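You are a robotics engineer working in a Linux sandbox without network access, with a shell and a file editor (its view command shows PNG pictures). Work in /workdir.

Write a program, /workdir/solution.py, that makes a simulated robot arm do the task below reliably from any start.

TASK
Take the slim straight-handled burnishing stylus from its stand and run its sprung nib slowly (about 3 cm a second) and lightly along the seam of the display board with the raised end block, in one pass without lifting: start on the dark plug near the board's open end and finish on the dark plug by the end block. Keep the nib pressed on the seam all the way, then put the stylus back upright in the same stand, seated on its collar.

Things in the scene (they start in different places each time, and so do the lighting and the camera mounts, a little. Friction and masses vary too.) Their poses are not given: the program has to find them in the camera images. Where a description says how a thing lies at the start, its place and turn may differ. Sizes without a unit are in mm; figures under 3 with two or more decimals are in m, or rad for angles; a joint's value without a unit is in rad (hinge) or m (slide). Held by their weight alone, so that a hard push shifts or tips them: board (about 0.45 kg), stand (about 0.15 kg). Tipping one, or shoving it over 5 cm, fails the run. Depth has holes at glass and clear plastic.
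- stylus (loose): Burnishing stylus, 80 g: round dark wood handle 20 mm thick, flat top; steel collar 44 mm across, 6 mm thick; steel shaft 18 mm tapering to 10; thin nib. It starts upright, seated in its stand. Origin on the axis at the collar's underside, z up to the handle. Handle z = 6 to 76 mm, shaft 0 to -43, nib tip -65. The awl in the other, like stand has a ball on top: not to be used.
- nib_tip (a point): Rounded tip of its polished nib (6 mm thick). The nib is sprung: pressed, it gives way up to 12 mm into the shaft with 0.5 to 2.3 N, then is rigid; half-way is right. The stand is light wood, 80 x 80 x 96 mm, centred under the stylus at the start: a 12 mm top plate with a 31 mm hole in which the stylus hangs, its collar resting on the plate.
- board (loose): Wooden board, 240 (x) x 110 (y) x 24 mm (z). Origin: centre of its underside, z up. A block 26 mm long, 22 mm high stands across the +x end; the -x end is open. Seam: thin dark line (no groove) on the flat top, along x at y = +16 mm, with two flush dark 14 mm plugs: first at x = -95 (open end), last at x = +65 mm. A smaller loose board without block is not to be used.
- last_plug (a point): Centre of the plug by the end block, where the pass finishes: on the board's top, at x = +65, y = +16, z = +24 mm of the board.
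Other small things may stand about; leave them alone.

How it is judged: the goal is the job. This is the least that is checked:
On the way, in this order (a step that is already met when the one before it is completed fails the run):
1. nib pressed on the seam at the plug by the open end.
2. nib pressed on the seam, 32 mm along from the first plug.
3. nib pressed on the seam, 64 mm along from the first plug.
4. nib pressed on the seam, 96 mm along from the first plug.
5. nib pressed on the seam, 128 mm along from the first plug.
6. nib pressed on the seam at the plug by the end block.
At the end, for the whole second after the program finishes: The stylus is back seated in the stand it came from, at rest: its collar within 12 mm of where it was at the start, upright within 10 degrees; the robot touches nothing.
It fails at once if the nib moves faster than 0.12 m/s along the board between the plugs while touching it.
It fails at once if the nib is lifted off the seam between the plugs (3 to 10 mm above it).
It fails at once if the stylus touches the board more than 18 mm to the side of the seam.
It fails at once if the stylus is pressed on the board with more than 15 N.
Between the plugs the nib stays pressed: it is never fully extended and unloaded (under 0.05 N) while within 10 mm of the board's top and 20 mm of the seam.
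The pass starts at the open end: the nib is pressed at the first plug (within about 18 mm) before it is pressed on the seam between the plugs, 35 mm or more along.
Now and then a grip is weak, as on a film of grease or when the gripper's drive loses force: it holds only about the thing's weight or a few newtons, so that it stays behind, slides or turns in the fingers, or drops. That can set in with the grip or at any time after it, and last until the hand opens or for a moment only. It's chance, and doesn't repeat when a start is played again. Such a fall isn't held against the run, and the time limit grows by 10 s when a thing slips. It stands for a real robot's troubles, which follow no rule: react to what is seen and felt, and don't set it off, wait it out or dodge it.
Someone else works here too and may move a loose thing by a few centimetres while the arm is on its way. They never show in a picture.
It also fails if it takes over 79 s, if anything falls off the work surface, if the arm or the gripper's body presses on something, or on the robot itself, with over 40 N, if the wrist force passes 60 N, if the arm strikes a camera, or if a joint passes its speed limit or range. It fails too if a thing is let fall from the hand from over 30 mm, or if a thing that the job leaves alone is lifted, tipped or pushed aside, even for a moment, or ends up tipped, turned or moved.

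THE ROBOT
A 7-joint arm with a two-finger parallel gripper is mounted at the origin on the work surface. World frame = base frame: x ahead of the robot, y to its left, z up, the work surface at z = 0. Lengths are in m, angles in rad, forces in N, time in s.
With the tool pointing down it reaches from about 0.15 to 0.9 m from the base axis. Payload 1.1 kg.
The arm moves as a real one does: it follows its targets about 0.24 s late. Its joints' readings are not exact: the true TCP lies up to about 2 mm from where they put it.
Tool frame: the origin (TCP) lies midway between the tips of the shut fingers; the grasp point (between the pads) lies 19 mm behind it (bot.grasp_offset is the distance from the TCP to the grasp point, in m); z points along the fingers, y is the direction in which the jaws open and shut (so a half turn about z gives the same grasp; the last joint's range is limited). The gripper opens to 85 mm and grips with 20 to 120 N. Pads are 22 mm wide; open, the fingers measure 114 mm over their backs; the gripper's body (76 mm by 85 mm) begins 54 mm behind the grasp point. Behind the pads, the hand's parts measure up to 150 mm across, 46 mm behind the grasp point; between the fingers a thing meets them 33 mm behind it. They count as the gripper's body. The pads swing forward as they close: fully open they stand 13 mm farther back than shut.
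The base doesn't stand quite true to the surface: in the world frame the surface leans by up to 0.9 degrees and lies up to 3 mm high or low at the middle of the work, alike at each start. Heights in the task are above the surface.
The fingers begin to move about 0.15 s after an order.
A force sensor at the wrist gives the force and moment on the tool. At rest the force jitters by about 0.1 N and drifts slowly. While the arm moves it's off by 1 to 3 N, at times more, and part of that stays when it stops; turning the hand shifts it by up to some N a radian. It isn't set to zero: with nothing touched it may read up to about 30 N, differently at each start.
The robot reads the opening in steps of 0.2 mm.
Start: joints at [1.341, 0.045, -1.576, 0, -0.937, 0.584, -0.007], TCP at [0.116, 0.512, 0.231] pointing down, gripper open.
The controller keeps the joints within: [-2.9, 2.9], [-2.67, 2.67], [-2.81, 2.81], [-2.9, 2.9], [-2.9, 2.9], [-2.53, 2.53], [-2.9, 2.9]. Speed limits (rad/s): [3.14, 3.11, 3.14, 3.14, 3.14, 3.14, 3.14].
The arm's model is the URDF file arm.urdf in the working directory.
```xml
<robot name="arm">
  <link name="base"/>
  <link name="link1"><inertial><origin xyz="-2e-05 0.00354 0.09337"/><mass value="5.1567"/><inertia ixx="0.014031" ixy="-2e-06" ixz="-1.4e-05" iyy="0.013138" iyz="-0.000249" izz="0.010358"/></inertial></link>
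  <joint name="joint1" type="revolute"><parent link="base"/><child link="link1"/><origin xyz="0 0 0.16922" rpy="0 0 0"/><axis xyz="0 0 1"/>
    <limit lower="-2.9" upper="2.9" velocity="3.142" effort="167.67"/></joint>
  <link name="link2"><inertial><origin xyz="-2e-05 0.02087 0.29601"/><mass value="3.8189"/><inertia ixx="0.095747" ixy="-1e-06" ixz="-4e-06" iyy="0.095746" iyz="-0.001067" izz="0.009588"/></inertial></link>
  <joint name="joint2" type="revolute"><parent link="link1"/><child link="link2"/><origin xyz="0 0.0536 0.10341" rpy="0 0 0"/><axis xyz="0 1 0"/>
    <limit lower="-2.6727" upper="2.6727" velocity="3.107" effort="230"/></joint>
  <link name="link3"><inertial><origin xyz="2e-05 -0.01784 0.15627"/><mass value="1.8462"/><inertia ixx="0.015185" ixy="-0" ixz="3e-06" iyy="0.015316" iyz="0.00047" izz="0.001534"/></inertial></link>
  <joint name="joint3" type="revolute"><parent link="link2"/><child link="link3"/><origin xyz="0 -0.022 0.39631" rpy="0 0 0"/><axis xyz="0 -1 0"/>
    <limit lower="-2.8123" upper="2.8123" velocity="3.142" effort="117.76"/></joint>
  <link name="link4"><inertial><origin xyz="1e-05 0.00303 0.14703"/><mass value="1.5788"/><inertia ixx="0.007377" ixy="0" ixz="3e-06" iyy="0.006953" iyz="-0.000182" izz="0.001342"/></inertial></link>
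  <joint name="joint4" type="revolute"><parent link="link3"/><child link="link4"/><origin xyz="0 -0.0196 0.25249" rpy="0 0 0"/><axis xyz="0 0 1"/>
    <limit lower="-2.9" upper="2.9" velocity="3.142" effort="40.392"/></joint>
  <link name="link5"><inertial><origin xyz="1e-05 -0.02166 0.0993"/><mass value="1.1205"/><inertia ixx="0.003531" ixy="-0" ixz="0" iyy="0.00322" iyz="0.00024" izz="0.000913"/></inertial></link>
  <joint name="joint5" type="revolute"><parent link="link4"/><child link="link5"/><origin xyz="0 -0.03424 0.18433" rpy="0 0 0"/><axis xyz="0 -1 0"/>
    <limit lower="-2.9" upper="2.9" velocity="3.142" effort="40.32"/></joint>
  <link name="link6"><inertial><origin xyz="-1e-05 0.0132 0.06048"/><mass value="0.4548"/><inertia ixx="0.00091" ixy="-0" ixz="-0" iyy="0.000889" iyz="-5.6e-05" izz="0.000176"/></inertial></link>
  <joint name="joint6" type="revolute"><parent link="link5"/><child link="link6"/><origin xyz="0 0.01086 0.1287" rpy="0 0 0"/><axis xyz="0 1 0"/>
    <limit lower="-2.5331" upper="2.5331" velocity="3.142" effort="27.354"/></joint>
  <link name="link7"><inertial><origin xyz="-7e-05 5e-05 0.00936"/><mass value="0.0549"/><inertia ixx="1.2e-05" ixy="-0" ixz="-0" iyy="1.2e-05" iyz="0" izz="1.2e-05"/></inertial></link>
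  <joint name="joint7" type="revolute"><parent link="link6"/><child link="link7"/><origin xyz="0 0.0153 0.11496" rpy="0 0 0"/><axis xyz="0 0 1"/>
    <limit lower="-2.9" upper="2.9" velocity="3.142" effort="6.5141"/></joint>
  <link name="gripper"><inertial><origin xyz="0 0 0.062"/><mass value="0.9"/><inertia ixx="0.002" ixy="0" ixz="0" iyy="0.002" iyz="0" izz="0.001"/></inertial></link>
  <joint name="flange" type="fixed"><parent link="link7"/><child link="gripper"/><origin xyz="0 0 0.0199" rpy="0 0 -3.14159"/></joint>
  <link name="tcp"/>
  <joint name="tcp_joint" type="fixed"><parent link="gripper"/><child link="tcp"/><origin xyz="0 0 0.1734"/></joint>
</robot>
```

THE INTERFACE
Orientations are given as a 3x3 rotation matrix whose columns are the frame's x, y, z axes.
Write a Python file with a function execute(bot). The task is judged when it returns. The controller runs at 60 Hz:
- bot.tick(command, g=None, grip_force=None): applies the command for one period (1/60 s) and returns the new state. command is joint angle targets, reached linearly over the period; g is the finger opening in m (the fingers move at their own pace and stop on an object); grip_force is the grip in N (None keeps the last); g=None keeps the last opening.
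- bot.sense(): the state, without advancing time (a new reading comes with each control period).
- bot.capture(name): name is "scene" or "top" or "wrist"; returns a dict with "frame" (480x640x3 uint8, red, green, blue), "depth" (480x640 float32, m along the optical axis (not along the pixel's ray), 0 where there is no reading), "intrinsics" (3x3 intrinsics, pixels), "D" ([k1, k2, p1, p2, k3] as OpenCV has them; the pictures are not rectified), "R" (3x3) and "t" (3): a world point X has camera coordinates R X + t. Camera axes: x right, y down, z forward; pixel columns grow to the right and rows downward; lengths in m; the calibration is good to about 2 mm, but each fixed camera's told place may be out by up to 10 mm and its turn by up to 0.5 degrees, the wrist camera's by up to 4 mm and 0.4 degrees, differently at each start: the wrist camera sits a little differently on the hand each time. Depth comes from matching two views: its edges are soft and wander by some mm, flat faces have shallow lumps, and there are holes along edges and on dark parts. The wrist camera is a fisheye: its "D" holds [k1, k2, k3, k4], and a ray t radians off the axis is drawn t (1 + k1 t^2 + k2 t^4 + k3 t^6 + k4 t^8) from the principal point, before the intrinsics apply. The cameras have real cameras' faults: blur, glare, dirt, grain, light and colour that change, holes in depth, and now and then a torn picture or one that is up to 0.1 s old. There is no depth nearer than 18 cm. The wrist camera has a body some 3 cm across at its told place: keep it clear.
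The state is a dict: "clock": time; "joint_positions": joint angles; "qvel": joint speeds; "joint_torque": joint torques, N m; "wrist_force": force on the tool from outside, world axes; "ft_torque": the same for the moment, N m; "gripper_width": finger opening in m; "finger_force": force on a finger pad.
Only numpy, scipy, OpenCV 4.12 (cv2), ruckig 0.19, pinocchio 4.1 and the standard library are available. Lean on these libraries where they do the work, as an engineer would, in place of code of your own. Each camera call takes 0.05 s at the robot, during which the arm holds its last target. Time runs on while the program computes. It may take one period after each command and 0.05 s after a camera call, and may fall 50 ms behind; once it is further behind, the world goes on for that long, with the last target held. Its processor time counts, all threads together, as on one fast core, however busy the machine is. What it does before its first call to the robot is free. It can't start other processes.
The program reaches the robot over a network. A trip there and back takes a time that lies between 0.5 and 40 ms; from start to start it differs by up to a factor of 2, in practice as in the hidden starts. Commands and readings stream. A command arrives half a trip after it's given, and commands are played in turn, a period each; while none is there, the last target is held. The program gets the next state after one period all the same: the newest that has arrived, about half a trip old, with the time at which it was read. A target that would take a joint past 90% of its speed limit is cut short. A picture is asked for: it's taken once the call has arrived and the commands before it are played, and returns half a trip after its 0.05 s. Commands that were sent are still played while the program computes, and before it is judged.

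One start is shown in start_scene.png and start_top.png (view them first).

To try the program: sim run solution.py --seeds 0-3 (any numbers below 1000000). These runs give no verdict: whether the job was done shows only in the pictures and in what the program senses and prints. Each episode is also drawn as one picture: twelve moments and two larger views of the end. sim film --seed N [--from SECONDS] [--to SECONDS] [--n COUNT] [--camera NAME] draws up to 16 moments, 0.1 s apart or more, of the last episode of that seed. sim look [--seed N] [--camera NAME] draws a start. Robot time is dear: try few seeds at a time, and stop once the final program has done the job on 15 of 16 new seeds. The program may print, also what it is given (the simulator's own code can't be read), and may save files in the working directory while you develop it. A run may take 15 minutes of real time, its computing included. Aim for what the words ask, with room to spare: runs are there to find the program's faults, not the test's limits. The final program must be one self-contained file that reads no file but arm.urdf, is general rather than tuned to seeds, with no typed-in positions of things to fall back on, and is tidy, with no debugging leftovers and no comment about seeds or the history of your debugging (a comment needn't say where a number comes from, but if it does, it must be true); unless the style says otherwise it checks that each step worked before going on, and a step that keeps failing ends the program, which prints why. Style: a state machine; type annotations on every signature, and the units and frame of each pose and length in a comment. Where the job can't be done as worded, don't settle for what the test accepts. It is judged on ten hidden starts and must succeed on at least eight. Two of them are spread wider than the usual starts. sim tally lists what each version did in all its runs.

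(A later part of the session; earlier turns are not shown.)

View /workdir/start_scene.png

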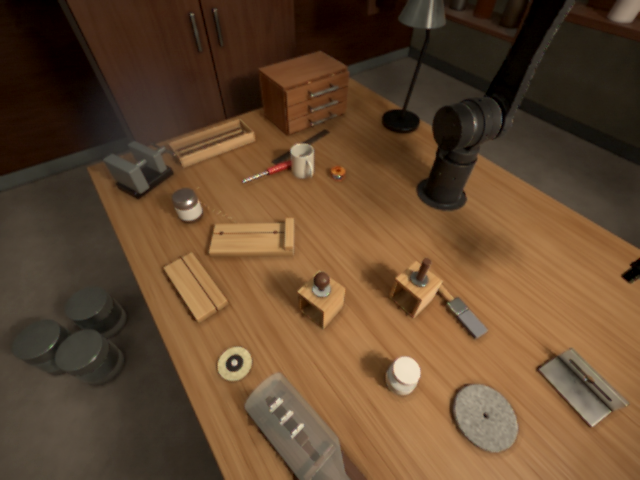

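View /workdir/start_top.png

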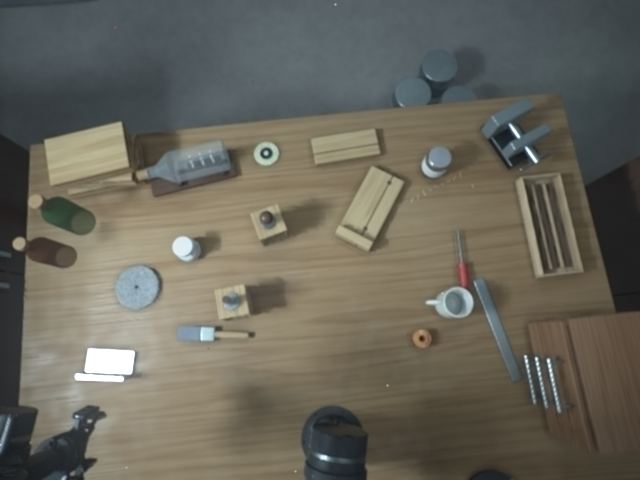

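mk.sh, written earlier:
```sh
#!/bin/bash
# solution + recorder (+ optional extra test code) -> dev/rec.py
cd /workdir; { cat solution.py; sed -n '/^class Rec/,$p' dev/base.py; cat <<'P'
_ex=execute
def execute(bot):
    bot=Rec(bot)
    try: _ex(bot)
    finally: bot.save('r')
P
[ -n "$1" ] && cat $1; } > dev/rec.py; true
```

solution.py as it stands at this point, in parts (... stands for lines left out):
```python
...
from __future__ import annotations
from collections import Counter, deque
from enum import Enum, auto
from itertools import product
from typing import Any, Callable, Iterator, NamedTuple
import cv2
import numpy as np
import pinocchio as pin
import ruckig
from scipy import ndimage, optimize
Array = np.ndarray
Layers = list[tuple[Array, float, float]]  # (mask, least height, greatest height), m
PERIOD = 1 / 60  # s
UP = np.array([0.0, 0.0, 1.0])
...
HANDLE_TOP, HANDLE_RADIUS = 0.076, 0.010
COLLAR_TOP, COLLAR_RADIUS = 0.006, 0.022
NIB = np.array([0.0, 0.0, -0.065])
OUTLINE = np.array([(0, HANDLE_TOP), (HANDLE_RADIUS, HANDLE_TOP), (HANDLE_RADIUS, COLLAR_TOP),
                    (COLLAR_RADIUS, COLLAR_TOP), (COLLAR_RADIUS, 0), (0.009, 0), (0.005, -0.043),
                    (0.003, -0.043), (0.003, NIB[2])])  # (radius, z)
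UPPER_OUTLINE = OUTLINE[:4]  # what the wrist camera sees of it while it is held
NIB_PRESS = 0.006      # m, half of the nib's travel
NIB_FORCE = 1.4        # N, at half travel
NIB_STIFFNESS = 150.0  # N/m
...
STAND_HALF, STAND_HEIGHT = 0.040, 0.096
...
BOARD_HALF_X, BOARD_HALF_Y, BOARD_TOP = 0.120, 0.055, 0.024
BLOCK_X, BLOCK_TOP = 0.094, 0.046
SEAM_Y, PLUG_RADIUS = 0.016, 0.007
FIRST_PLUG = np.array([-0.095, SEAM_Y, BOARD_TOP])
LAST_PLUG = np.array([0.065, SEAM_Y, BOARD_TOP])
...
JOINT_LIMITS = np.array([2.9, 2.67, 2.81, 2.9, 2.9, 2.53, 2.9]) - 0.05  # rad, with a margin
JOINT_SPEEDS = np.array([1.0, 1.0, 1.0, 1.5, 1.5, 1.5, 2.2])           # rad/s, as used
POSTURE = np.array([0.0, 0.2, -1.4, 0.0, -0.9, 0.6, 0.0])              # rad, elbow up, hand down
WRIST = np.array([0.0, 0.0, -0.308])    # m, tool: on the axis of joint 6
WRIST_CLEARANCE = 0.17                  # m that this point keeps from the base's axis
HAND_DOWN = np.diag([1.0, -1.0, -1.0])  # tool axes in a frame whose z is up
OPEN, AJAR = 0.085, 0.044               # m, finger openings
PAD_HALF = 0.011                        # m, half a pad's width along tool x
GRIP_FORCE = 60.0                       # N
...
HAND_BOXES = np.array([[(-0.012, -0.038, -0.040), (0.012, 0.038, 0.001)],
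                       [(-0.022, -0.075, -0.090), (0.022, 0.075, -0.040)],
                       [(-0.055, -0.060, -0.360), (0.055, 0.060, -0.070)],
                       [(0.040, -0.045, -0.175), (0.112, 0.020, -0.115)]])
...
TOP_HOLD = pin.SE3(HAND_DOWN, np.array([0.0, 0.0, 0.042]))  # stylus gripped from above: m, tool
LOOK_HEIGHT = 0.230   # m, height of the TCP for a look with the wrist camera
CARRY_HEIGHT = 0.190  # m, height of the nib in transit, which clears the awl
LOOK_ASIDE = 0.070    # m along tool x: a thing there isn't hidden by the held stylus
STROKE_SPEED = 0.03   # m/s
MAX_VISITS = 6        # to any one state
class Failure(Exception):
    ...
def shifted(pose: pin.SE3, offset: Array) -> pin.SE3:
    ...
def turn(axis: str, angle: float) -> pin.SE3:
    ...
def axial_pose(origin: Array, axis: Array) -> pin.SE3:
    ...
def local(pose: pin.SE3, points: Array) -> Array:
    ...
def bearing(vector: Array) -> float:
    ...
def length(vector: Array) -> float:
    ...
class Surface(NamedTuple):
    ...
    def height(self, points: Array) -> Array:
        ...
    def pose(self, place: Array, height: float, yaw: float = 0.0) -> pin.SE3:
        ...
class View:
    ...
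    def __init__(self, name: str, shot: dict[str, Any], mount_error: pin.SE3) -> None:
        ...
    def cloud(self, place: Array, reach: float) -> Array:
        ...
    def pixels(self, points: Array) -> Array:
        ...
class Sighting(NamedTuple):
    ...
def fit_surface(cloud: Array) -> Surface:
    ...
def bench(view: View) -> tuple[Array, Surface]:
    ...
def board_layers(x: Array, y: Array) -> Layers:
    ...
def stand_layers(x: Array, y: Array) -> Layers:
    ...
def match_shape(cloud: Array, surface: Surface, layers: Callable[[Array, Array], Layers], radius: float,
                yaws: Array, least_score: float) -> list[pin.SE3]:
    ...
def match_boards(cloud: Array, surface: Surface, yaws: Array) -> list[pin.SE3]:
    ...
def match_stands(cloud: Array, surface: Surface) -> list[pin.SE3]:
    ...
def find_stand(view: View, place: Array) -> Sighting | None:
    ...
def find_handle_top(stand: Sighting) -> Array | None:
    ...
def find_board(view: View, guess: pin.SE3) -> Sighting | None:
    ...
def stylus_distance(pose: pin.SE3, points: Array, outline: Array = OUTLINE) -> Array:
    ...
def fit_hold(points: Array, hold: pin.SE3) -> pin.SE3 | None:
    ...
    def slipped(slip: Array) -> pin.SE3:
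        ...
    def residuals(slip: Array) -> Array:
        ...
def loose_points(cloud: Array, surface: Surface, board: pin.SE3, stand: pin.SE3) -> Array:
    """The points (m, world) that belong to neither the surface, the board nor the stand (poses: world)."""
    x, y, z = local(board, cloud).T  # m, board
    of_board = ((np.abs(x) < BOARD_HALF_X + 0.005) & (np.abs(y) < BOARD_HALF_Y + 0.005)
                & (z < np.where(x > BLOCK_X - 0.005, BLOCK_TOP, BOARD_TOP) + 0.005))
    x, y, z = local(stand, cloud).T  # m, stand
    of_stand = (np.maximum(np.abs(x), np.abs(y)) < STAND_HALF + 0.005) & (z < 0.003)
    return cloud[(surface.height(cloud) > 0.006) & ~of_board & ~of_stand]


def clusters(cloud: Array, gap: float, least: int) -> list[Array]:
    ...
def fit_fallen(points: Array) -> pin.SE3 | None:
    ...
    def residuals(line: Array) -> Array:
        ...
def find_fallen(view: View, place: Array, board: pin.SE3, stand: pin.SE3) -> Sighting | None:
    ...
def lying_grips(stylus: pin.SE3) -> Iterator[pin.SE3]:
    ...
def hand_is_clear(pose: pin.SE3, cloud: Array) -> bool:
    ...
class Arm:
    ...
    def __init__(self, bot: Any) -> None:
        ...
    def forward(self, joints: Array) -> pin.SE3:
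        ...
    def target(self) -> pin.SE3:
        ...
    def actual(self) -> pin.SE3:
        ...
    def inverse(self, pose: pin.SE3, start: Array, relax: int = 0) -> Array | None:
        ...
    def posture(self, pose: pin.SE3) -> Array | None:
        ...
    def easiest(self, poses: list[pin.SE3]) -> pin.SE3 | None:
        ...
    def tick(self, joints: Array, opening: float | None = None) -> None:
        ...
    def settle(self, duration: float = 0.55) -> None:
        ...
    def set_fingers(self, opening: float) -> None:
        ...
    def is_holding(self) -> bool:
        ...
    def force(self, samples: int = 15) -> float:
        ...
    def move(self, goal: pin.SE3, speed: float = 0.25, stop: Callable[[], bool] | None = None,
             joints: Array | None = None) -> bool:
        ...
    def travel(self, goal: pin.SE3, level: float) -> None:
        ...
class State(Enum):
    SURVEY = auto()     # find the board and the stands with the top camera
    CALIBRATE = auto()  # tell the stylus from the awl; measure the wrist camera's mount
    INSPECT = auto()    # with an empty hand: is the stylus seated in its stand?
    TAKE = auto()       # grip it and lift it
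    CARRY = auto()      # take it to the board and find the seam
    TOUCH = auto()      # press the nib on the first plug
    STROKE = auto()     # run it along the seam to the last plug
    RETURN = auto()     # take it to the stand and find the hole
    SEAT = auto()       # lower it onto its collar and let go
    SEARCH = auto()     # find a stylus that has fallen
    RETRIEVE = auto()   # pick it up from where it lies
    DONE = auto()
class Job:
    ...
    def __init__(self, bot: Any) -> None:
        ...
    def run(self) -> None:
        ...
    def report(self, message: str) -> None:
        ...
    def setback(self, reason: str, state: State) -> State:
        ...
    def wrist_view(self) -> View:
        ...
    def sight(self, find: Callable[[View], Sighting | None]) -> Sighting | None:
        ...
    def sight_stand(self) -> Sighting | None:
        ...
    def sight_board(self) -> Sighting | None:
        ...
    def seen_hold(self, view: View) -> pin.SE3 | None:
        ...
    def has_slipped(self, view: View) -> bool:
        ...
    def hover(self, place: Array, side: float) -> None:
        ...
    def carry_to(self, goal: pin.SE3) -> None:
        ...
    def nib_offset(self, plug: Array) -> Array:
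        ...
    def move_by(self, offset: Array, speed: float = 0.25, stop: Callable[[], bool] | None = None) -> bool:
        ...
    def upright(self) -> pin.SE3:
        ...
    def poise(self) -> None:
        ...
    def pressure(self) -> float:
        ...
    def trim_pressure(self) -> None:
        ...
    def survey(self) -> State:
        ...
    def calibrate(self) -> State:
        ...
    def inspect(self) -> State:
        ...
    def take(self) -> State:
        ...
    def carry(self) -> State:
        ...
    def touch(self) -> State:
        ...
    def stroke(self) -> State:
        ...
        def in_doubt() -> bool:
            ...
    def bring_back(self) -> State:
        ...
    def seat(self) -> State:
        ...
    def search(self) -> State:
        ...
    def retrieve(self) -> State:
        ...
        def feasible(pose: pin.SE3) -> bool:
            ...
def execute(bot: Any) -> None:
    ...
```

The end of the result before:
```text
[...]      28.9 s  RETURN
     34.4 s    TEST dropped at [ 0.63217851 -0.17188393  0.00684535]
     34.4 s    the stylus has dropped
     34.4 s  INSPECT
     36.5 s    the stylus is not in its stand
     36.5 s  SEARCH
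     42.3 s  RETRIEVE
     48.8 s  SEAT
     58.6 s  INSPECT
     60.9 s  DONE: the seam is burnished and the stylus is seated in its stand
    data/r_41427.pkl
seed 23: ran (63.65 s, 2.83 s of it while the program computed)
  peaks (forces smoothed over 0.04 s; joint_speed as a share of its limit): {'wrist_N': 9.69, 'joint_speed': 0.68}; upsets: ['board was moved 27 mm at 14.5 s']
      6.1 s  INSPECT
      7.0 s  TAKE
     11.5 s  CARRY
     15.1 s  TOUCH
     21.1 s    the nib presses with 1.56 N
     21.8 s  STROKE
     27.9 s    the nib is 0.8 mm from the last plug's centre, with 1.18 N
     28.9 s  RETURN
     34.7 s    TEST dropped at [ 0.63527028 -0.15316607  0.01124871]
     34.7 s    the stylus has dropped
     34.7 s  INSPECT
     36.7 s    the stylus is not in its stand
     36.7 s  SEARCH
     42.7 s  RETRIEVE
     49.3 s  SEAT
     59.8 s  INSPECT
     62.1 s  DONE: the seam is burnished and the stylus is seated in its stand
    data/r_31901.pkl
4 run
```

```bash
cd /workdir; awk 'length>120' solution.py; sed -n '/^class State/,$p' solution.py
```

```text
class State(Enum):
    SURVEY = auto()     # find the board and the stands with the top camera
    CALIBRATE = auto()  # tell the stylus from the awl; measure the wrist camera's mount
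    INSPECT = auto()    # with an empty hand: is the stylus seated in its stand?
    TAKE = auto()       # grip it and lift it
    CARRY = auto()      # take it to the board and find the seam
    TOUCH = auto()      # press the nib on the first plug
    STROKE = auto()     # run it along the seam to the last plug
    RETURN = auto()     # take it to the stand and find the hole
    SEAT = auto()       # lower it onto its collar and let go
    SEARCH = auto()     # find a stylus that has fallen
    RETRIEVE = auto()   # pick it up from where it lies
    DONE = auto()


class Job:
    """Each state has a method that acts, checks the outcome and returns the next state."""

    def __init__(self, bot: Any) -> None:
        self.bot = bot
        self.arm = Arm(bot)
        self.home = self.arm.target()            # tool pose out of the top camera's way, world
        self.mount_error = pin.SE3.Identity()    # true wrist camera, in the told camera's frame
        self.surface = Surface(np.zeros(2), 0.0)
        self.overview: View | None = None        # from the top camera, before anything was touched
        self.candidates: deque[pin.SE3] = deque()  # stands that may hold the stylus, world
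        self.stand = pin.SE3.Identity()          # the stylus's stand, world
        self.board = pin.SE3.Identity()          # world
        self.stylus = pin.SE3.Identity()         # while it isn't held, world
        self.hold = TOP_HOLD                     # the stylus while it is held, tool
        self.hold_error = pin.SE3.Identity()     # the held stylus as fitted, in its true frame
        self.obstacles = np.zeros((0, 3))        # points round the fallen stylus: m, world
        self.neighbours = np.zeros((0, 3))       # points round the stand: m, world
        self.free_force = 0.0                    # N, world z: the reading with the nib in the air
        self.burnished = False

    def run(self) -> None:
        """Step through the states until the job is done."""
        steps = {State.SURVEY: self.survey, State.CALIBRATE: self.calibrate, State.INSPECT: self.inspect,
                 State.TAKE: self.take, State.CARRY: self.carry, State.TOUCH: self.touch,
                 State.STROKE: self.stroke, State.RETURN: self.bring_back, State.SEAT: self.seat,
                 State.SEARCH: self.search, State.RETRIEVE: self.retrieve}
        state, visits = State.SURVEY, Counter()
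        while state is not State.DONE:
            visits[state] += 1
            if visits[state] > MAX_VISITS:
                raise Failure(f"{state.name} was tried {MAX_VISITS} times, for the reasons above")
            self.report(state.name)
            state = steps[state]()
        self.report("DONE: the seam is burnished and the stylus is seated in its stand")

    def report(self, message: str) -> None:
        """Print a line of progress."""
        print(f"{self.arm.state['clock']:5.1f} s  {message}")

    def setback(self, reason: str, state: State) -> State:
        """Say what went wrong and go on with the given state."""
        self.report(f"  {reason}")
        return state

    # Looking.

    def wrist_view(self) -> View:
        """A picture from the wrist camera, corrected for its mount."""
        return View("wrist", self.bot.capture("wrist"), self.mount_error)

    def sight(self, find: Callable[[View], Sighting | None]) -> Sighting | None:
        """What find() sees, once two pictures agree on it: any one picture may be torn or old."""
        places: list[Array] = []  # m, world
        for _ in range(5):
            sighting = find(self.wrist_view())
            if sighting is not None:
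                if any(length(place - sighting.pose.translation) < 0.002 for place in places):
                    self.surface = sighting.surface
                    return sighting
                places.append(sighting.pose.translation.copy())
        return None

    def sight_stand(self) -> Sighting | None:
        """Look for the stand near where it was, and note where it is."""
        sighting = self.sight(lambda view: find_stand(view, self.stand.translation))
        if sighting is not None:
            self.stand = sighting.pose
        return sighting

    def sight_board(self) -> Sighting | None:
        """Look for the board near where it was, and note where it is."""
        sighting = self.sight(lambda view: find_board(view, self.board))
        if sighting is not None:
            self.board = sighting.pose
        return sighting

    def seen_hold(self, view: View) -> pin.SE3 | None:
        """Pose (tool) in which a wrist view shows the held stylus, if its collar is in depth range."""
        tool = self.arm.actual()  # world
        cloud = loose_points(view.cloud(tool.translation, 0.1), self.surface, self.board, self.stand)
        hold = fit_hold(local(tool, cloud), self.hold)
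        return None if hold is None else hold * self.hold_error.inverse()

    def has_slipped(self, view: View) -> bool:
        """Whether this view and one more show the stylus shifted in the fingers; notes the new hold."""
        for look in (lambda: view, self.wrist_view):
            hold = self.seen_hold(look())  # tool
            if hold is None:
                return False
            shift = self.hold.actInv(hold.act(NIB)) - NIB  # m, stylus frame
            if abs(shift[2]) < 0.003 and length(shift[:2]) < 0.005:
                return False
        self.hold = hold
        self.report(f"  the stylus has slipped: its nib moved {1000 * length(shift):.0f} mm in the hand")
        return True

    # Moving.

    def hover(self, place: Array, side: float) -> None:
        """Bring the empty hand over place (m, world), its camera turned by side (rad) from outward."""
        pose = self.surface.pose(place, LOOK_HEIGHT, bearing(place) + side) * turn("x", np.pi)  # tool pose, world
        self.arm.travel(pose, pose.translation[2])

    def carry_to(self, goal: pin.SE3) -> None:
        """Take the hand to goal (world) with the held stylus high enough on the way."""
        floor = self.surface.pose(goal.translation, CARRY_HEIGHT).translation[2]  # m, world z
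        self.arm.travel(goal, floor + length(self.hold.act(NIB)))

    def nib_offset(self, plug: Array) -> Array:
        """The way (m, world) from the nib's unpressed tip, as commanded, to a plug (m, board)."""
        return self.board.act(plug) - (self.arm.target() * self.hold).act(NIB)

    def move_by(self, offset: Array, speed: float = 0.25, stop: Callable[[], bool] | None = None) -> bool:
        """Shift the hand by offset (m, world) at speed (m/s); False if stop() ended the move early."""
        return self.arm.move(shifted(self.arm.target(), offset), speed, stop)

    def upright(self) -> pin.SE3:
        """Tool pose (world), least turned from the present one, with the held stylus seated in the stand."""
        held = (self.arm.target() * self.hold).rotation  # world
        righting = pin.Quaternion.FromTwoVectors(held[:, 2], self.stand.rotation[:, 2]).matrix()
        return pin.SE3(righting @ held, self.stand.translation) * self.hold.inverse()

    def poise(self) -> None:
        """Bring the held stylus upright over the stand; a hand that must lean comes from a free side."""
        lift = (CARRY_HEIGHT - STAND_HEIGHT - NIB[2]) * UP  # m, world: from seated to carried
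        if -self.hold.rotation[2, 2] > np.cos(np.radians(15)):
            self.arm.move(shifted(self.upright(), lift))
            return
        seats = [self.stand * turn("z", yaw) * self.hold.inverse()
                 for yaw in np.radians(np.arange(0, 360, 15))]  # tool poses, world
        above = self.arm.easiest([shifted(seat, lift) for seat in seats
                                  if hand_is_clear(shifted(seat, -0.02 * UP), self.neighbours)])  # tool pose, world
        if above is None:
            raise Failure("there is no room for the hand beside the stand")
        self.carry_to(above)

    def pressure(self) -> float:
        """The force (N, world z) with which the nib presses on the board."""
        return self.arm.force() - self.free_force

    def trim_pressure(self) -> None:
        """Raise or lower the nib by half of what its force asks for: sight and touch are about equally sure."""
        rise = 0.5 * (self.pressure() - NIB_FORCE) / NIB_STIFFNESS  # m, world z
        self.move_by(np.clip(rise, -NIB_PRESS / 2, NIB_PRESS) * UP, 0.01)

    # States.

    def survey(self) -> State:
        """Find the board and the stands, roughly."""
        if self.overview is not None:
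            self.arm.travel(self.home, LOOK_HEIGHT)
        view = self.overview = View("top", self.bot.capture("top"), pin.SE3.Identity())
        cloud, self.surface = bench(view)
        boards = match_boards(cloud, self.surface, np.radians(np.arange(0, 360, 6)))
        stands = match_stands(cloud, self.surface)
        bulks = [int((np.abs(local(stand, cloud) - 0.065 * UP) < 0.03).all(axis=1).sum()) for stand in stands]
        # The slim handle shows fewer points than the awl's ball, so its stand is tried first.
        self.candidates = deque(stands[index] for index in np.argsort(bulks) if bulks[index] > 5)
        if not boards or not self.candidates:
            return self.setback("the board or the stands are not to be seen", State.SURVEY)
        self.board = boards[0]
        return State.CALIBRATE

    def calibrate(self) -> State:
        """See the handle from two sides: the mount's error turns with the hand, so the mean is true."""
        self.stand = self.candidates[0]
        tops = []  # the handle's top as each side sees it, world
        for side in (np.pi / 2, -np.pi / 2):
            self.hover(self.stand.translation, side)
            sighting = self.sight_stand()
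            top = None if sighting is None else find_handle_top(sighting)  # m, world
            if top is None:
                self.candidates.popleft()
                return self.setback("no stand with a flat-topped handle here",
                                    State.CALIBRATE if self.candidates else State.SURVEY)
            tops.append(axial_pose(top, self.stand.rotation[:, 2]))
        if length(tops[0].translation - tops[1].translation) > 0.013:  # m
            self.candidates[0] = self.stand
            return self.setback("the stand moved between the two looks", State.CALIBRATE)
        correction = pin.SE3.Interpolate(tops[0], tops[1], 0.5) * tops[1].inverse()  # world
        self.mount_error = sighting.view.pose.actInv(correction * sighting.view.pose)
        self.stand = correction * self.stand
        return State.INSPECT

    def inspect(self) -> State:
        """See whether the stylus is seated upright in its stand."""
        self.arm.tick(self.arm.command, OPEN)
        self.hover(self.stand.translation, -np.pi / 2)
        sighting = self.sight_stand()
        if sighting is None:
            return self.setback("the stand is not to be seen", State.INSPECT)
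        cloud = sighting.view.cloud(self.stand.translation, 0.4)[::5]  # m, world
        self.neighbours = cloud[(self.surface.height(cloud) > 0.04)
                                & (np.linalg.norm(local(self.stand, cloud)[:, :2], axis=1) > 0.06)]
        top = find_handle_top(sighting)  # m, world
        if top is None:
            top = find_handle_top(sighting._replace(view=self.wrist_view()))
        if top is None:
            return self.setback("the stylus is not in its stand", State.SEARCH)
        self.stylus = pin.SE3(self.stand.rotation, self.stand.act(self.stand.actInv(top) * (1, 1, 0)))
        return State.DONE if self.burnished else State.TAKE

    def take(self) -> State:
        """Grip the handle from above, lift it a little and see that it came along."""
        self.hold = TOP_HOLD
        yaw = bearing(self.arm.target().rotation[:, 0]) - bearing(self.stylus.rotation[:, 0])  # rad
        grip = self.stylus * turn("z", yaw) * self.hold.inverse()  # tool pose, world
        seen_at = self.stand.translation.copy()                    # m, world
        for clearance in (0.05, 0.0):                              # m above the grip
            self.arm.move(shifted(grip, clearance * UP), 0.15)
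            self.arm.settle(0.45)
            if self.sight_stand() is None or length(self.stand.translation - seen_at) > 0.005:  # m
                return self.setback("the stand is no longer where it was seen", State.INSPECT)
        self.arm.set_fingers(0.0)
        if self.arm.is_holding():
            # While it is still seated its pose is known, which shows the error of the fit.
            seen = self.seen_hold(self.wrist_view())  # tool
            if seen is not None and length(seen.act(NIB) - self.hold.act(NIB)) < 0.008:  # m
                self.hold_error = self.hold.actInv(seen) * self.hold_error
            self.move_by(0.02 * UP, 0.1)
            self.arm.settle()
            if self.arm.is_holding() and not self.has_slipped(self.wrist_view()):
                return State.CARRY
            self.move_by(min(0.0, 0.002 - self.stand.actInv(self.arm.target() * self.hold).translation[2]) * UP, 0.05)
        self.arm.set_fingers(OPEN)
        return self.setback("the grip didn't hold", State.INSPECT)

    def carry(self) -> State:
        """Bring the stylus over the board, jaws in line with the seam so that they bear the nib's drag."""
        over = self.board * pin.SE3(np.eye(3), np.array([-0.03, SEAM_Y, LOOK_HEIGHT + 0.01]))  # world
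        look = self.arm.easiest([over * turn("z", side) * pin.SE3(HAND_DOWN, np.array([-0.01, 0.0, 0.0]))
                                 for side in (np.pi / 2, -np.pi / 2)])  # tool pose, world
        if look is None:
            raise Failure("the board is out of reach")
        self.carry_to(look)
        sighting = self.sight_board()
        if not self.arm.is_holding():
            return self.setback("the stylus has dropped", State.INSPECT)
        if sighting is None:
            return self.setback("the seam is not to be seen", State.RETURN)
        if self.has_slipped(sighting.view):
            return self.setback("it needs a fresh grip", State.RETURN)
        return State.TOUCH

    def touch(self) -> State:
        """Come down on the first plug, watching the board, and press the nib half-way in."""
        offset = self.nib_offset(FIRST_PLUG)  # m, world
        if offset[2] > -0.04:
            self.move_by((offset[2] + 0.04) * UP)
        self.move_by(offset * (1, 1, 0))
        for gap, speed in ((0.014, 0.2), (0.003, 0.04), (-NIB_PRESS, 0.01)):  # m above the plug, m/s
            self.free_force = self.arm.force()
            self.move_by(self.nib_offset(FIRST_PLUG) + gap * UP, speed)
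            self.arm.settle()
            sighting = self.sight_board()
            if not self.arm.is_holding():
                return self.setback("the stylus has dropped", State.INSPECT)
            if sighting is None:
                return self.setback("the seam is not to be seen", State.CARRY)
            if self.has_slipped(sighting.view):
                return self.setback("it needs a fresh grip", State.RETURN)
            if length(self.nib_offset(FIRST_PLUG)[:2]) > 0.004:
                return self.setback("the board has moved", State.TOUCH)
        self.report(f"  the nib presses with {self.pressure():.2f} N")
        if abs(self.pressure() - NIB_FORCE) > 0.9:  # N
            return self.setback("that is outside the nib's sprung range", State.RETURN)
        self.trim_pressure()
        return State.STROKE

    def stroke(self) -> State:
        """Run the pressed nib to the last plug, parallel to the board's top, and see that it got there.

        The force reads poorly on the move, so a doubt only pauses the pass, with the nib still down.
        """
        width = self.arm.state["gripper_width"]  # m

        def in_doubt() -> bool:
            """Whether the fingers have moved or the nib's force (N) seems out of its sprung range."""
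            return abs(self.arm.state["gripper_width"] - width) > 0.001 or not 0.3 < self.pressure() < 3.5

        normal, offset = self.board.rotation[:, 2], self.nib_offset(LAST_PLUG)  # world; m, world
        self.move_by(offset - (offset @ normal) * normal, STROKE_SPEED, in_doubt)
        self.arm.settle()
        if not self.arm.is_holding():
            return self.setback("the stylus has dropped", State.INSPECT)
        sighting = self.sight_board()
        self.has_slipped(self.wrist_view() if sighting is None else sighting.view)
        ahead, aside, _ = self.nib_offset(LAST_PLUG) @ self.board.rotation  # m, board
        miss = np.hypot(ahead, aside)                                       # m
        self.report(f"  the nib is {1000 * miss:.1f} mm from the last plug's centre, with {self.pressure():.2f} N")
        if miss > 0.7 * PLUG_RADIUS:
            self.trim_pressure()
            self.move_by(aside * self.board.rotation[:, 1], STROKE_SPEED)
            return self.setback("the pass goes on from here", State.STROKE)
        self.burnished = self.pressure() > 0.3  # N
        self.move_by(0.02 * UP, 0.06)
        return State.RETURN if self.burnished else self.setback("the nib was no longer pressed", State.RETURN)

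    def bring_back(self) -> State:
        """Carry the stylus to beside its stand, and see where the stand and the nib now are."""
        if self.arm.is_holding():
            place = self.stand.translation  # m, world
            height = CARRY_HEIGHT + length(self.hold.act(NIB))  # m, of the TCP
            over = self.surface.pose(place, height, bearing(place) - np.pi / 2)  # world
            self.carry_to(over * pin.SE3(HAND_DOWN, np.array([-LOOK_ASIDE, 0.0, 0.0])))
        if not self.arm.is_holding():
            return self.setback("the stylus has dropped", State.INSPECT)
        sighting = self.sight_stand()
        if sighting is None:
            return self.setback("the stand is not to be seen", State.RETURN)
        self.has_slipped(sighting.view)
        return State.SEAT

    def seat(self) -> State:
        """Lower the shaft through the hole until the plate takes the weight, and let go."""
        entry = (0.012 - NIB[2]) * self.stand.rotation[:, 2]  # m, world: from seated to nib above the hole
        self.poise()
        for _ in range(3):
            self.arm.move(shifted(self.upright(), entry))
            self.arm.settle()
            if not self.arm.is_holding():
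                return self.setback("the stylus has dropped", State.INSPECT)
            if not self.has_slipped(self.wrist_view()):
                break
        free = self.arm.force()  # N
        if not self.arm.move(shifted(self.upright(), 0.003 * UP), 0.035, lambda: self.arm.force(6) - free > 2.0):
            if self.stand.actInv(self.arm.actual() * self.hold).translation[2] > 0.02:  # m, stand z
                self.move_by(0.04 * UP)
                return self.setback("the nib missed the hole", State.RETURN)
        else:
            self.arm.settle()
            free = min(free + 0.3, self.arm.force())  # N; a larger rise means that it already rests
            self.move_by(-0.02 * UP, 0.005, lambda: self.arm.force(3) - free > 0.5)
        self.arm.set_fingers(AJAR)
        self.move_by(-0.05 * self.arm.target().rotation[:, 2])
        return State.INSPECT

    def search(self) -> State:
        """Find what is new on the bench with the top camera, then look at it closely."""
        self.arm.travel(self.home, LOOK_HEIGHT)
        view = View("top", self.bot.capture("top"), pin.SE3.Identity())
        cloud, surface = bench(view)
        yaws = bearing(self.board.rotation[:, 0]) + np.radians(np.arange(-20, 21, 2))
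        board = (match_boards(cloud, surface, yaws) or [self.board])[0]  # as this camera sees it, world
        stand = min(match_stands(cloud, surface) or [self.stand],
                    key=lambda pose: length(pose.translation - self.stand.translation))  # likewise
        new = view.valid & self.overview.valid & (np.abs(self.overview.depth - view.depth) > 0.007)
        new = view.points[ndimage.binary_opening(new, np.ones((2, 2)))]  # m, world
        new = new[(np.abs(np.linalg.norm(new[:, :2], axis=1) - 0.53) < 0.37) & (surface.height(new) < 0.15)]
        for heap in clusters(loose_points(new, surface, board, stand), 0.01, 25)[:3]:
            place = np.median(heap, axis=0)  # m, world
            for side in (-np.pi / 2, np.pi / 2):
                self.hover(place, side)
                self.sight_board()
                sighting = self.sight(lambda view: find_fallen(view, place, self.board, self.stand))
                if sighting is not None:
                    self.stylus = sighting.pose
                    cloud = sighting.view.cloud(place, 0.3)[::2]  # m, world
                    cloud = cloud[self.surface.height(cloud) > 0.004]
                    self.obstacles = cloud[stylus_distance(self.stylus, cloud) > 0.005]
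                    return State.RETRIEVE
        return self.setback("the fallen stylus is not to be seen", State.INSPECT)

    def retrieve(self) -> State:
        """Grip the lying handle, leaning towards its end, and lift the stylus."""
        def feasible(pose: pin.SE3) -> bool:
            """Whether the hand can take a tool pose (world) without touching the surface or other things."""
            lowest = self.surface.height(pose.translation) - PAD_HALF * abs(pose.rotation[2, 0])  # m, height
            return lowest > 0.004 and hand_is_clear(pose, self.obstacles) and self.arm.posture(pose) is not None

        grip = next(filter(feasible, lying_grips(self.stylus)), None)  # tool pose, world
        if grip is None:
            raise Failure("the fallen stylus lies where the hand can't get at it")
        self.arm.tick(self.arm.command, AJAR)
        self.arm.travel(shifted(grip, -0.06 * grip.rotation[:, 2]), LOOK_HEIGHT)
        free = self.arm.force()  # N
        if self.arm.move(grip, 0.05, lambda: self.arm.force(3) - free > 6.0):
            self.arm.settle(0.3)
            self.arm.set_fingers(0.0)
        self.hold = grip.actInv(self.stylus)
        self.move_by(0.06 * UP, 0.12)
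        self.arm.settle(0.3)
        if not self.arm.is_holding():
            return self.setback("the grip on the lying stylus failed", State.SEARCH)
        return State.SEAT


def execute(bot: Any) -> None:
    """Do the job, or print why it can't be done."""
    cv2.setNumThreads(1)
    job = Job(bot)
    try:
        job.run()
    except Failure as failure:
        job.report(f"GAVE UP: {failure}")
```

```bash
cd /workdir; python3 - <<'E'
s=open('solution.py').read()
def rep(a,b,n=1):
    global s
    assert s.count(a)==n,a
    s=s.replace(a,b)
rep("> 0.013:  # m","> 0.015:  # m")
rep('''            self.move_by(min(0.0, 0.002 - self.stand.actInv(self.arm.target() * self.hold).translation[2]) * UP, 0.05)
''','''            raised = self.stand.actInv(self.arm.target() * self.hold).translation[2]  # m, stand z
            self.move_by(min(0.0, 0.002 - raised) * UP, 0.05)
''')
rep('''        bulks = [int((np.abs(local(stand, cloud) - 0.065 * UP) < 0.03).all(axis=1).sum()) for stand in stands]
''','''        centre, half = 0.065 * UP, 0.03  # m, stand: a cube round the top of the tool that stands there
        bulks = [(np.abs(local(stand, cloud) - centre) < half).all(axis=1).sum() for stand in stands]
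''')
rep('''        new = view.valid & self.overview.valid & (np.abs(self.overview.depth - view.depth) > 0.007)
        new = view.points[ndimage.binary_opening(new, np.ones((2, 2)))]  # m, world
        new = new[(np.abs(np.linalg.norm(new[:, :2], axis=1) - 0.53) < 0.37) & (surface.height(new) < 0.15)]
''','''        changed = view.valid & self.overview.valid & (np.abs(self.overview.depth - view.depth) > 0.007)  # m
        new = view.points[ndimage.binary_opening(changed, np.ones((2, 2)))]  # m, world
        reach = np.linalg.norm(new[:, :2], axis=1)                           # m from the base's axis
        new = new[(reach > 0.16) & (reach < 0.9) & (surface.height(new) < 0.15)]
''')
for a,c in [('< 0.002 for place in places):','m'),('0.1), self.surface, self.board, self.stand)','m, world'),('fit_hold(local(tool, cloud), self.hold)','tool'),
('np.arange(0, 360, 6)))','world'),('stands = match_stands(cloud, self.surface)','world'),('axis=1) > 0.06)]','m'),
('0.02 * UP, 0.1)','m, world; m/s'),('0.02 * UP, 0.06)','m, world; m/s'),('0.06 * UP, 0.12)','m, world; m/s'),('move_by(0.04 * UP)','m, world'),
('self.arm.target().rotation[:, 2])','m, back along the fingers'),('grip.rotation[:, 2]), LOOK_HEIGHT)','m, back along the fingers'),('cloud) > 0.006) & ~of_board & ~of_stand]','m')]: rep(a+'\n',a+'  # '+c+'\n')
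open('solution.py','w').write(s)
E
awk 'length>120' solution.py; sim run solution.py --seeds 1000-1007 | grep -vE ' s  [A-Z]+$|printed'; sim run solution.py --seeds 1008-1015 | grep -vE ' s  [A-Z]+$|printed'
```

```text
seed 1000: ran (41.71 s, 2.05 s of it while the program computed)
  peaks (forces smoothed over 0.04 s; joint_speed as a share of its limit): {'wrist_N': 8.36, 'joint_speed': 0.67}; upsets: ['board was moved 30 mm at 14.5 s']
     21.1 s    the nib presses with 1.42 N
     27.9 s    the nib is 2.1 mm from the last plug's centre, with 1.49 N
     40.2 s  DONE: the seam is burnished and the stylus is seated in its stand
seed 1001: ran (43.67 s, 2.22 s of it while the program computed)
  peaks (forces smoothed over 0.04 s; joint_speed as a share of its limit): {'wrist_N': 7.45, 'joint_speed': 0.67}; upsets: ['board was moved 31 mm at 16.5 s']
     17.2 s    the board has moved
     23.0 s    the nib presses with 1.42 N
     29.8 s    the nib is 0.4 mm from the last plug's centre, with 1.33 N
     42.2 s  DONE: the seam is burnished and the stylus is seated in its stand
seed 1002: ran (41.39 s, 2.11 s of it while the program computed)
  peaks (forces smoothed over 0.04 s; joint_speed as a share of its limit): {'wrist_N': 8.28, 'joint_speed': 0.67}
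     20.9 s    the nib presses with 1.20 N
     27.9 s    the nib is 0.7 mm from the last plug's centre, with 1.41 N
     39.9 s  DONE: the seam is burnished and the stylus is seated in its stand
seed 1003: ran (41.36 s, 2.02 s of it while the program computed)
  peaks (forces smoothed over 0.04 s; joint_speed as a share of its limit): {'wrist_N': 7.99, 'joint_speed': 0.67}; upsets: ['board was moved 34 mm at 14.4 s']
     20.8 s    the nib presses with 1.28 N
     27.6 s    the nib is 0.7 mm from the last plug's centre, with 1.41 N
     39.9 s  DONE: the seam is burnished and the stylus is seated in its stand
seed 1004: ran (41.59 s, 2.0 s of it while the program computed)
  peaks (forces smoothed over 0.04 s; joint_speed as a share of its limit): {'wrist_N': 9.24, 'joint_speed': 0.67}; upsets: ['board was moved 32 mm at 14.6 s']
     21.0 s    the nib presses with 1.42 N
     27.8 s    the nib is 1.6 mm from the last plug's centre, with 1.52 N
     40.1 s  DONE: the seam is burnished and the stylus is seated in its stand
seed 1005: ran (41.49 s, 2.05 s of it while the program computed)
  peaks (forces smoothed over 0.04 s; joint_speed as a share of its limit): {'wrist_N': 5.65, 'joint_speed': 0.67}
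     20.8 s    the nib presses with 1.16 N
     27.8 s    the nib is 0.7 mm from the last plug's centre, with 1.32 N
     40.0 s  DONE: the seam is burnished and the stylus is seated in its stand
seed 1006: ran (43.47 s, 2.28 s of it while the program computed)
  peaks (forces smoothed over 0.04 s; joint_speed as a share of its limit): {'wrist_N': 7.68, 'joint_speed': 0.67}; upsets: ['board was moved 27 mm at 16.5 s']
     17.2 s    the board has moved
     23.0 s    the nib presses with 1.49 N
     29.9 s    the nib is 0.5 mm from the last plug's centre, with 1.07 N
     42.0 s  DONE: the seam is burnished and the stylus is seated in its stand
seed 1007: ran (41.36 s, 2.04 s of it while the program computed)
  peaks (forces smoothed over 0.04 s; joint_speed as a share of its limit): {'wrist_N': 4.55, 'joint_speed': 0.67}; upsets: ['board was moved 19 mm at 14.0 s']
     20.6 s    the nib presses with 1.33 N
     27.4 s    the nib is 0.5 mm from the last plug's centre, with 1.25 N
     39.9 s  DONE: the seam is burnished and the stylus is seated in its stand
seed 1000 drawn, picture: /workdir/pics/film_44_1000.png
seed 1001 drawn, picture: /workdir/pics/film_44_1001.png
seed 1002 drawn, picture: /workdir/pics/film_44_1002.png
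seed 1003 drawn, picture: /workdir/pics/film_44_1003.png
seed 1004 drawn, picture: /workdir/pics/film_44_1004.png
seed 1005 drawn, picture: /workdir/pics/film_44_1005.png
seed 1006 drawn, picture: /workdir/pics/film_44_1006.png
seed 1007 drawn, picture: /workdir/pics/film_44_1007.png
8 run
seed 1008: ran (41.41 s, 2.01 s of it while the program computed)
  peaks (forces smoothed over 0.04 s; joint_speed as a share of its limit): {'wrist_N': 10.95, 'joint_speed': 0.67}; upsets: ['board was moved 19 mm at 14.3 s']
     20.7 s    the nib presses with 1.44 N
     27.5 s    the nib is 1.6 mm from the last plug's centre, with 1.14 N
     40.0 s  DONE: the seam is burnished and the stylus is seated in its stand
seed 1009: ran (42.5 s, 2.15 s of it while the program computed)
  peaks (forces smoothed over 0.04 s; joint_speed as a share of its limit): {'wrist_N': 4.64, 'joint_speed': 0.67}; upsets: ['board was moved 32 mm at 15.3 s']
     21.4 s    the nib presses with 1.29 N
     28.2 s    the nib is 0.6 mm from the last plug's centre, with 1.38 N
     41.1 s  DONE: the seam is burnished and the stylus is seated in its stand
seed 1010: ran (41.52 s, 2.06 s of it while the program computed)
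  peaks (forces smoothed over 0.04 s; joint_speed as a share of its limit): {'wrist_N': 6.98, 'joint_speed': 0.67}
     20.6 s    the nib presses with 1.48 N
     27.4 s    the nib is 0.5 mm from the last plug's centre, with 1.39 N
     40.1 s  DONE: the seam is burnished and the stylus is seated in its stand
seed 1011: ran (44.28 s, 2.26 s of it while the program computed)
  peaks (forces smoothed over 0.04 s; joint_speed as a share of its limit): {'wrist_N': 5.46, 'joint_speed': 0.67}; upsets: ['board was moved 32 mm at 16.5 s']
     17.2 s    the board has moved
     23.1 s    the nib presses with 1.47 N
     29.9 s    the nib is 0.4 mm from the last plug's centre, with 1.29 N
     42.8 s  DONE: the seam is burnished and the stylus is seated in its stand
seed 1012: ran (41.35 s, 1.98 s of it while the program computed)
  peaks (forces smoothed over 0.04 s; joint_speed as a share of its limit): {'wrist_N': 8.66, 'joint_speed': 0.67}
     20.7 s    the nib presses with 1.41 N
     27.5 s    the nib is 0.3 mm from the last plug's centre, with 1.36 N
     39.9 s  DONE: the seam is burnished and the stylus is seated in its stand
seed 1013: ran (43.98 s, 2.21 s of it while the program computed)
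  peaks (forces smoothed over 0.04 s; joint_speed as a share of its limit): {'wrist_N': 6.65, 'joint_speed': 0.67}; upsets: ['board was moved 30 mm at 16.8 s']
     17.5 s    the board has moved
     23.3 s    the nib presses with 1.49 N
     30.2 s    the nib is 1.2 mm from the last plug's centre, with 1.41 N
     42.5 s  DONE: the seam is burnished and the stylus is seated in its stand
seed 1014: ran (42.19 s, 2.01 s of it while the program computed)
  peaks (forces smoothed over 0.04 s; joint_speed as a share of its limit): {'wrist_N': 7.34, 'joint_speed': 0.67}
     21.1 s    the nib presses with 1.31 N
     27.9 s    the nib is 0.3 mm from the last plug's centre, with 1.34 N
     40.7 s  DONE: the seam is burnished and the stylus is seated in its stand
seed 1015: ran (43.82 s, 2.26 s of it while the program computed)
  peaks (forces smoothed over 0.04 s; joint_speed as a share of its limit): {'wrist_N': 8.52, 'joint_speed': 0.68}; upsets: ['board was moved 29 mm at 16.3 s']
     17.1 s    the board has moved
     23.0 s    the nib presses with 1.37 N
     29.8 s    the nib is 0.5 mm from the last plug's centre, with 1.32 N
     42.4 s  DONE: the seam is burnished and the stylus is seated in its stand
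seed 1008 drawn, picture: /workdir/pics/film_52_1008.png
seed 1009 drawn, picture: /workdir/pics/film_52_1009.png
seed 1010 drawn, picture: /workdir/pics/film_52_1010.png
seed 1011 drawn, picture: /workdir/pics/film_52_1011.png
seed 1012 drawn, picture: /workdir/pics/film_52_1012.png
seed 1013 drawn, picture: /workdir/pics/film_52_1013.png
seed 1014 drawn, picture: /workdir/pics/film_52_1014.png
seed 1015 drawn, picture: /workdir/pics/film_52_1015.png
8 run
```

```bash
cd /workdir; sim tally; python3 -c "
import cv2,glob,numpy as np
I=[cv2.imread(glob.glob(f'pics/film_*_{s}.png')[0]) for s in range(1000,1016)]
T=[np.hstack([cv2.resize(i[270:400,660:790],(240,240),interpolation=cv2.INTER_CUBIC),cv2.resize(i[830:950,245:365],(240,240),interpolation=cv2.INTER_CUBIC)]) for i in I]
cv2.imwrite('pics/a.png',np.vstack([np.hstack(T[k:k+4]) for k in range(0,16,4)]))"; rm -rf data __pycache__
```

View /workdir/pics/a.png

```text
version 1, dev/grab.py: 1 runs, on seeds 0; peak wrist force 0 N, highest fall 0 mm, largest shift of a thing to be left alone 0 mm
version 2, dev/p1.py: 3 runs, on seeds 0-2; peak wrist force 1 N, highest fall 0 mm, largest shift of a thing to be left alone 0 mm
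version 3, dev/p2.py: 4 runs, on seeds 0-3; peak wrist force 10 N, highest fall 0 mm, largest shift of a thing to be left alone 0 mm
version 4, dev/rec.py: 14 runs, on seeds 2-15; peak wrist force 10 N, highest fall 0 mm, largest shift of a thing to be left alone 2 mm
version 5, dev/rec.py: 4 runs, on seeds 4-7; peak wrist force 11 N, highest fall 18 mm, largest shift of a thing to be left alone 3 mm
version 6, dev/rec.py: 4 runs, on seeds 16-19; peak wrist force 10 N, highest fall 1 mm, largest shift of a thing to be left alone 2 mm
version 7, dev/rec.py: 2 runs, on seeds 16-17; peak wrist force 10 N, highest fall 4 mm, largest shift of a thing to be left alone 1 mm
version 8, dev/rec.py: 4 runs, on seeds 20-23; peak wrist force 17 N, highest fall 15 mm, largest shift of a thing to be left alone 8 mm
version 9, solution.py as it stands: 16 runs, on seeds 1000-1015; peak wrist force 11 N, highest fall 0 mm, largest shift of a thing to be left alone 2 mm
```

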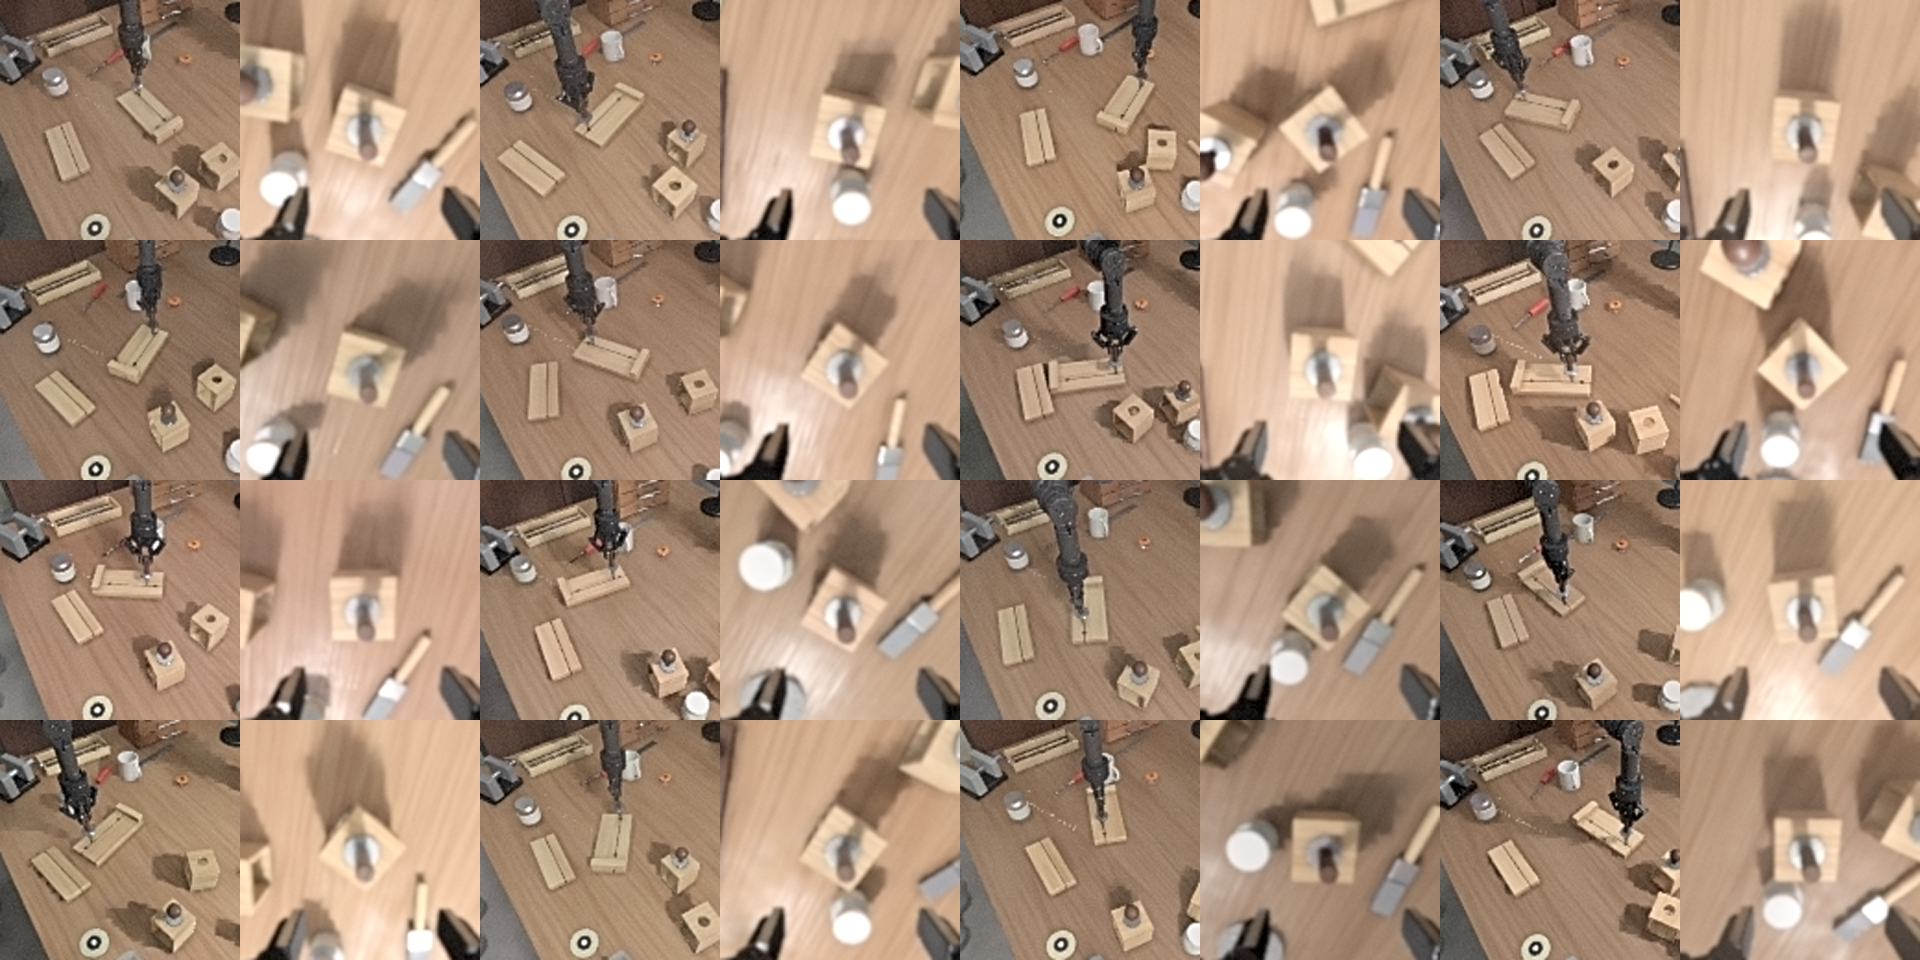

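```bash
cd /workdir; mkdir -p data; for s in 1000 1006 1008 1002; do cat > dev/f_shift.py <<E
# probe $s
_ss=Job.sight_stand;_sb=Job.sight_board
def ss(self):
    r=_ss(self);self.report('   stand %s yaw %.1f'%((self.stand.translation*1e3).round(1),np.degrees(bearing(self.stand.rotation[:,0]))%90));return r
def sb(self):
    r=_sb(self);self.report('   board %s'%((self.board.translation*1e3).round(1)));return r
Job.sight_stand=ss;Job.sight_board=sb
E
bash dev/mk.sh dev/f_shift.py; sim run dev/rec.py --seeds $s | grep -E 'seed.*ran|peaks|stand \[|board \[|data'; done; sim tally | tail -6
```

```text
seed 1000: ran (41.88 s, 2.24 s of it while the program computed)
  peaks (forces smoothed over 0.04 s; joint_speed as a share of its limit): {'wrist_N': 10.1, 'joint_speed': 0.67}; upsets: ['board was moved 30 mm at 14.6 s']
      3.6 s     stand [478.1 179.1 100.8] yaw 1.5
      6.3 s     stand [478.  175.6 100.8] yaw 1.5
      7.2 s     stand [477.6 176.1 100.8] yaw 1.4
      8.4 s     stand [477.8 176.3 100.8] yaw 2.0
      9.7 s     stand [478.2 177.1 100.8] yaw 1.6
     15.3 s     board [ 5.095e+02 -1.366e+02 -2.000e-01]
     17.5 s     board [ 5.094e+02 -1.361e+02 -4.000e-01]
     19.1 s     board [ 5.095e+02 -1.361e+02 -4.000e-01]
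     21.2 s     board [ 5.099e+02 -1.359e+02 -4.000e-01]
     28.0 s     board [ 511.1 -135.6    0.6]
     31.9 s     stand [479.  176.9 101.2] yaw 0.8
     40.3 s     stand [477.8 176.4 100.8] yaw 1.5
    data/r_10772.pkl
seed 1006: ran (43.56 s, 2.42 s of it while the program computed)
  peaks (forces smoothed over 0.04 s; joint_speed as a share of its limit): {'wrist_N': 3.28, 'joint_speed': 0.67}; upsets: ['board was moved 27 mm at 16.5 s']
      3.9 s     stand [588.6 136.8  95.8] yaw 8.4
      6.5 s     stand [592.5 132.6  95.8] yaw 8.7
      7.4 s     stand [591.  133.7  95.8] yaw 8.2
      8.6 s     stand [590.9 134.   95.9] yaw 8.6
      9.8 s     stand [590.8 134.3  95.9] yaw 8.4
     14.9 s     board [580.  -92.7  -3.5]
     17.3 s     board [606.3 -97.8  -3.2]
     19.5 s     board [606.9 -97.6  -3.2]
     21.0 s     board [606.9 -97.7  -3.2]
     23.1 s     board [606.9 -97.4  -3.2]
     29.8 s     board [606.8 -97.5  -3.7]
     33.6 s     stand [591.  134.1  96.1] yaw 8.4
     42.0 s     stand [591.1 133.7  95.8] yaw 8.6
    data/r_45239.pkl
seed 1008: ran (41.5 s, 2.13 s of it while the program computed)
  peaks (forces smoothed over 0.04 s; joint_speed as a share of its limit): {'wrist_N': 5.8, 'joint_speed': 0.67}; upsets: ['board was moved 19 mm at 14.3 s']
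      3.4 s     stand [455.4  80.9 100.9] yaw 11.5
      6.0 s     stand [459.4  79.2 100.8] yaw 11.0
      7.0 s     stand [457.9  79.3 100.8] yaw 10.6
      8.2 s     stand [457.2  79.6 100.8] yaw 11.2
      9.4 s     stand [457.6  79.3 100.8] yaw 11.4
     14.8 s     board [ 556.1 -237.8    0.7]
     17.1 s     board [ 556.2 -237.6    0.8]
     18.6 s     board [ 556.1 -237.3    0.8]
     20.7 s     board [ 556.4 -237.4    0.8]
     27.5 s     board [ 5.556e+02 -2.375e+02  4.000e-01]
     31.5 s     stand [458.4  79.8 101.2] yaw 10.4
     39.9 s     stand [457.9  78.8 100.8] yaw 10.6
    data/r_44603.pkl
seed 1002: ran (41.46 s, 2.17 s of it while the program computed)
  peaks (forces smoothed over 0.04 s; joint_speed as a share of its limit): {'wrist_N': 7.46, 'joint_speed': 0.67}
      3.8 s     stand [497.8 106.9 101.5] yaw 50.4
      6.4 s     stand [497.9 109.1 101.6] yaw 51.1
      7.3 s     stand [499.1 106.6 101.6] yaw 51.0
      8.5 s     stand [498.2 107.6 101.7] yaw 51.4
      9.8 s     stand [498.5 107.7 101.7] yaw 51.2
     15.0 s     board [ 453.4 -124.4    2. ]
     17.3 s     board [ 453.2 -123.9    1.8]
     18.8 s     board [ 453.2 -123.9    1.8]
     20.9 s     board [ 453.7 -123.7    1.9]
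     27.8 s     board [ 453.7 -123.7    2.4]
     31.5 s     stand [498.4 106.8 101.9] yaw 51.0
     39.9 s     stand [498.7 106.7 101.6] yaw 51.2
    data/r_25369.pkl
version 8, dev/rec.py: 4 runs, on seeds 20-23; peak wrist force 17 N, highest fall 15 mm, largest shift of a thing to be left alone 8 mm
version 9, solution.py as it stands: 16 runs, on seeds 1000-1015; peak wrist force 11 N, highest fall 0 mm, largest shift of a thing to be left alone 2 mm
version 10, dev/rec.py: 1 runs, on seeds 1000; peak wrist force 10 N, highest fall 0 mm, largest shift of a thing to be left alone 1 mm
version 11, dev/rec.py: 1 runs, on seeds 1006; peak wrist force 3 N, highest fall 0 mm, largest shift of a thing to be left alone 1 mm
version 12, dev/rec.py: 1 runs, on seeds 1008; peak wrist force 6 N, highest fall 0 mm, largest shift of a thing to be left alone 1 mm
version 13, dev/rec.py: 1 runs, on seeds 1002; peak wrist force 8 N, highest fall 0 mm, largest shift of a thing to be left alone 1 mm
```

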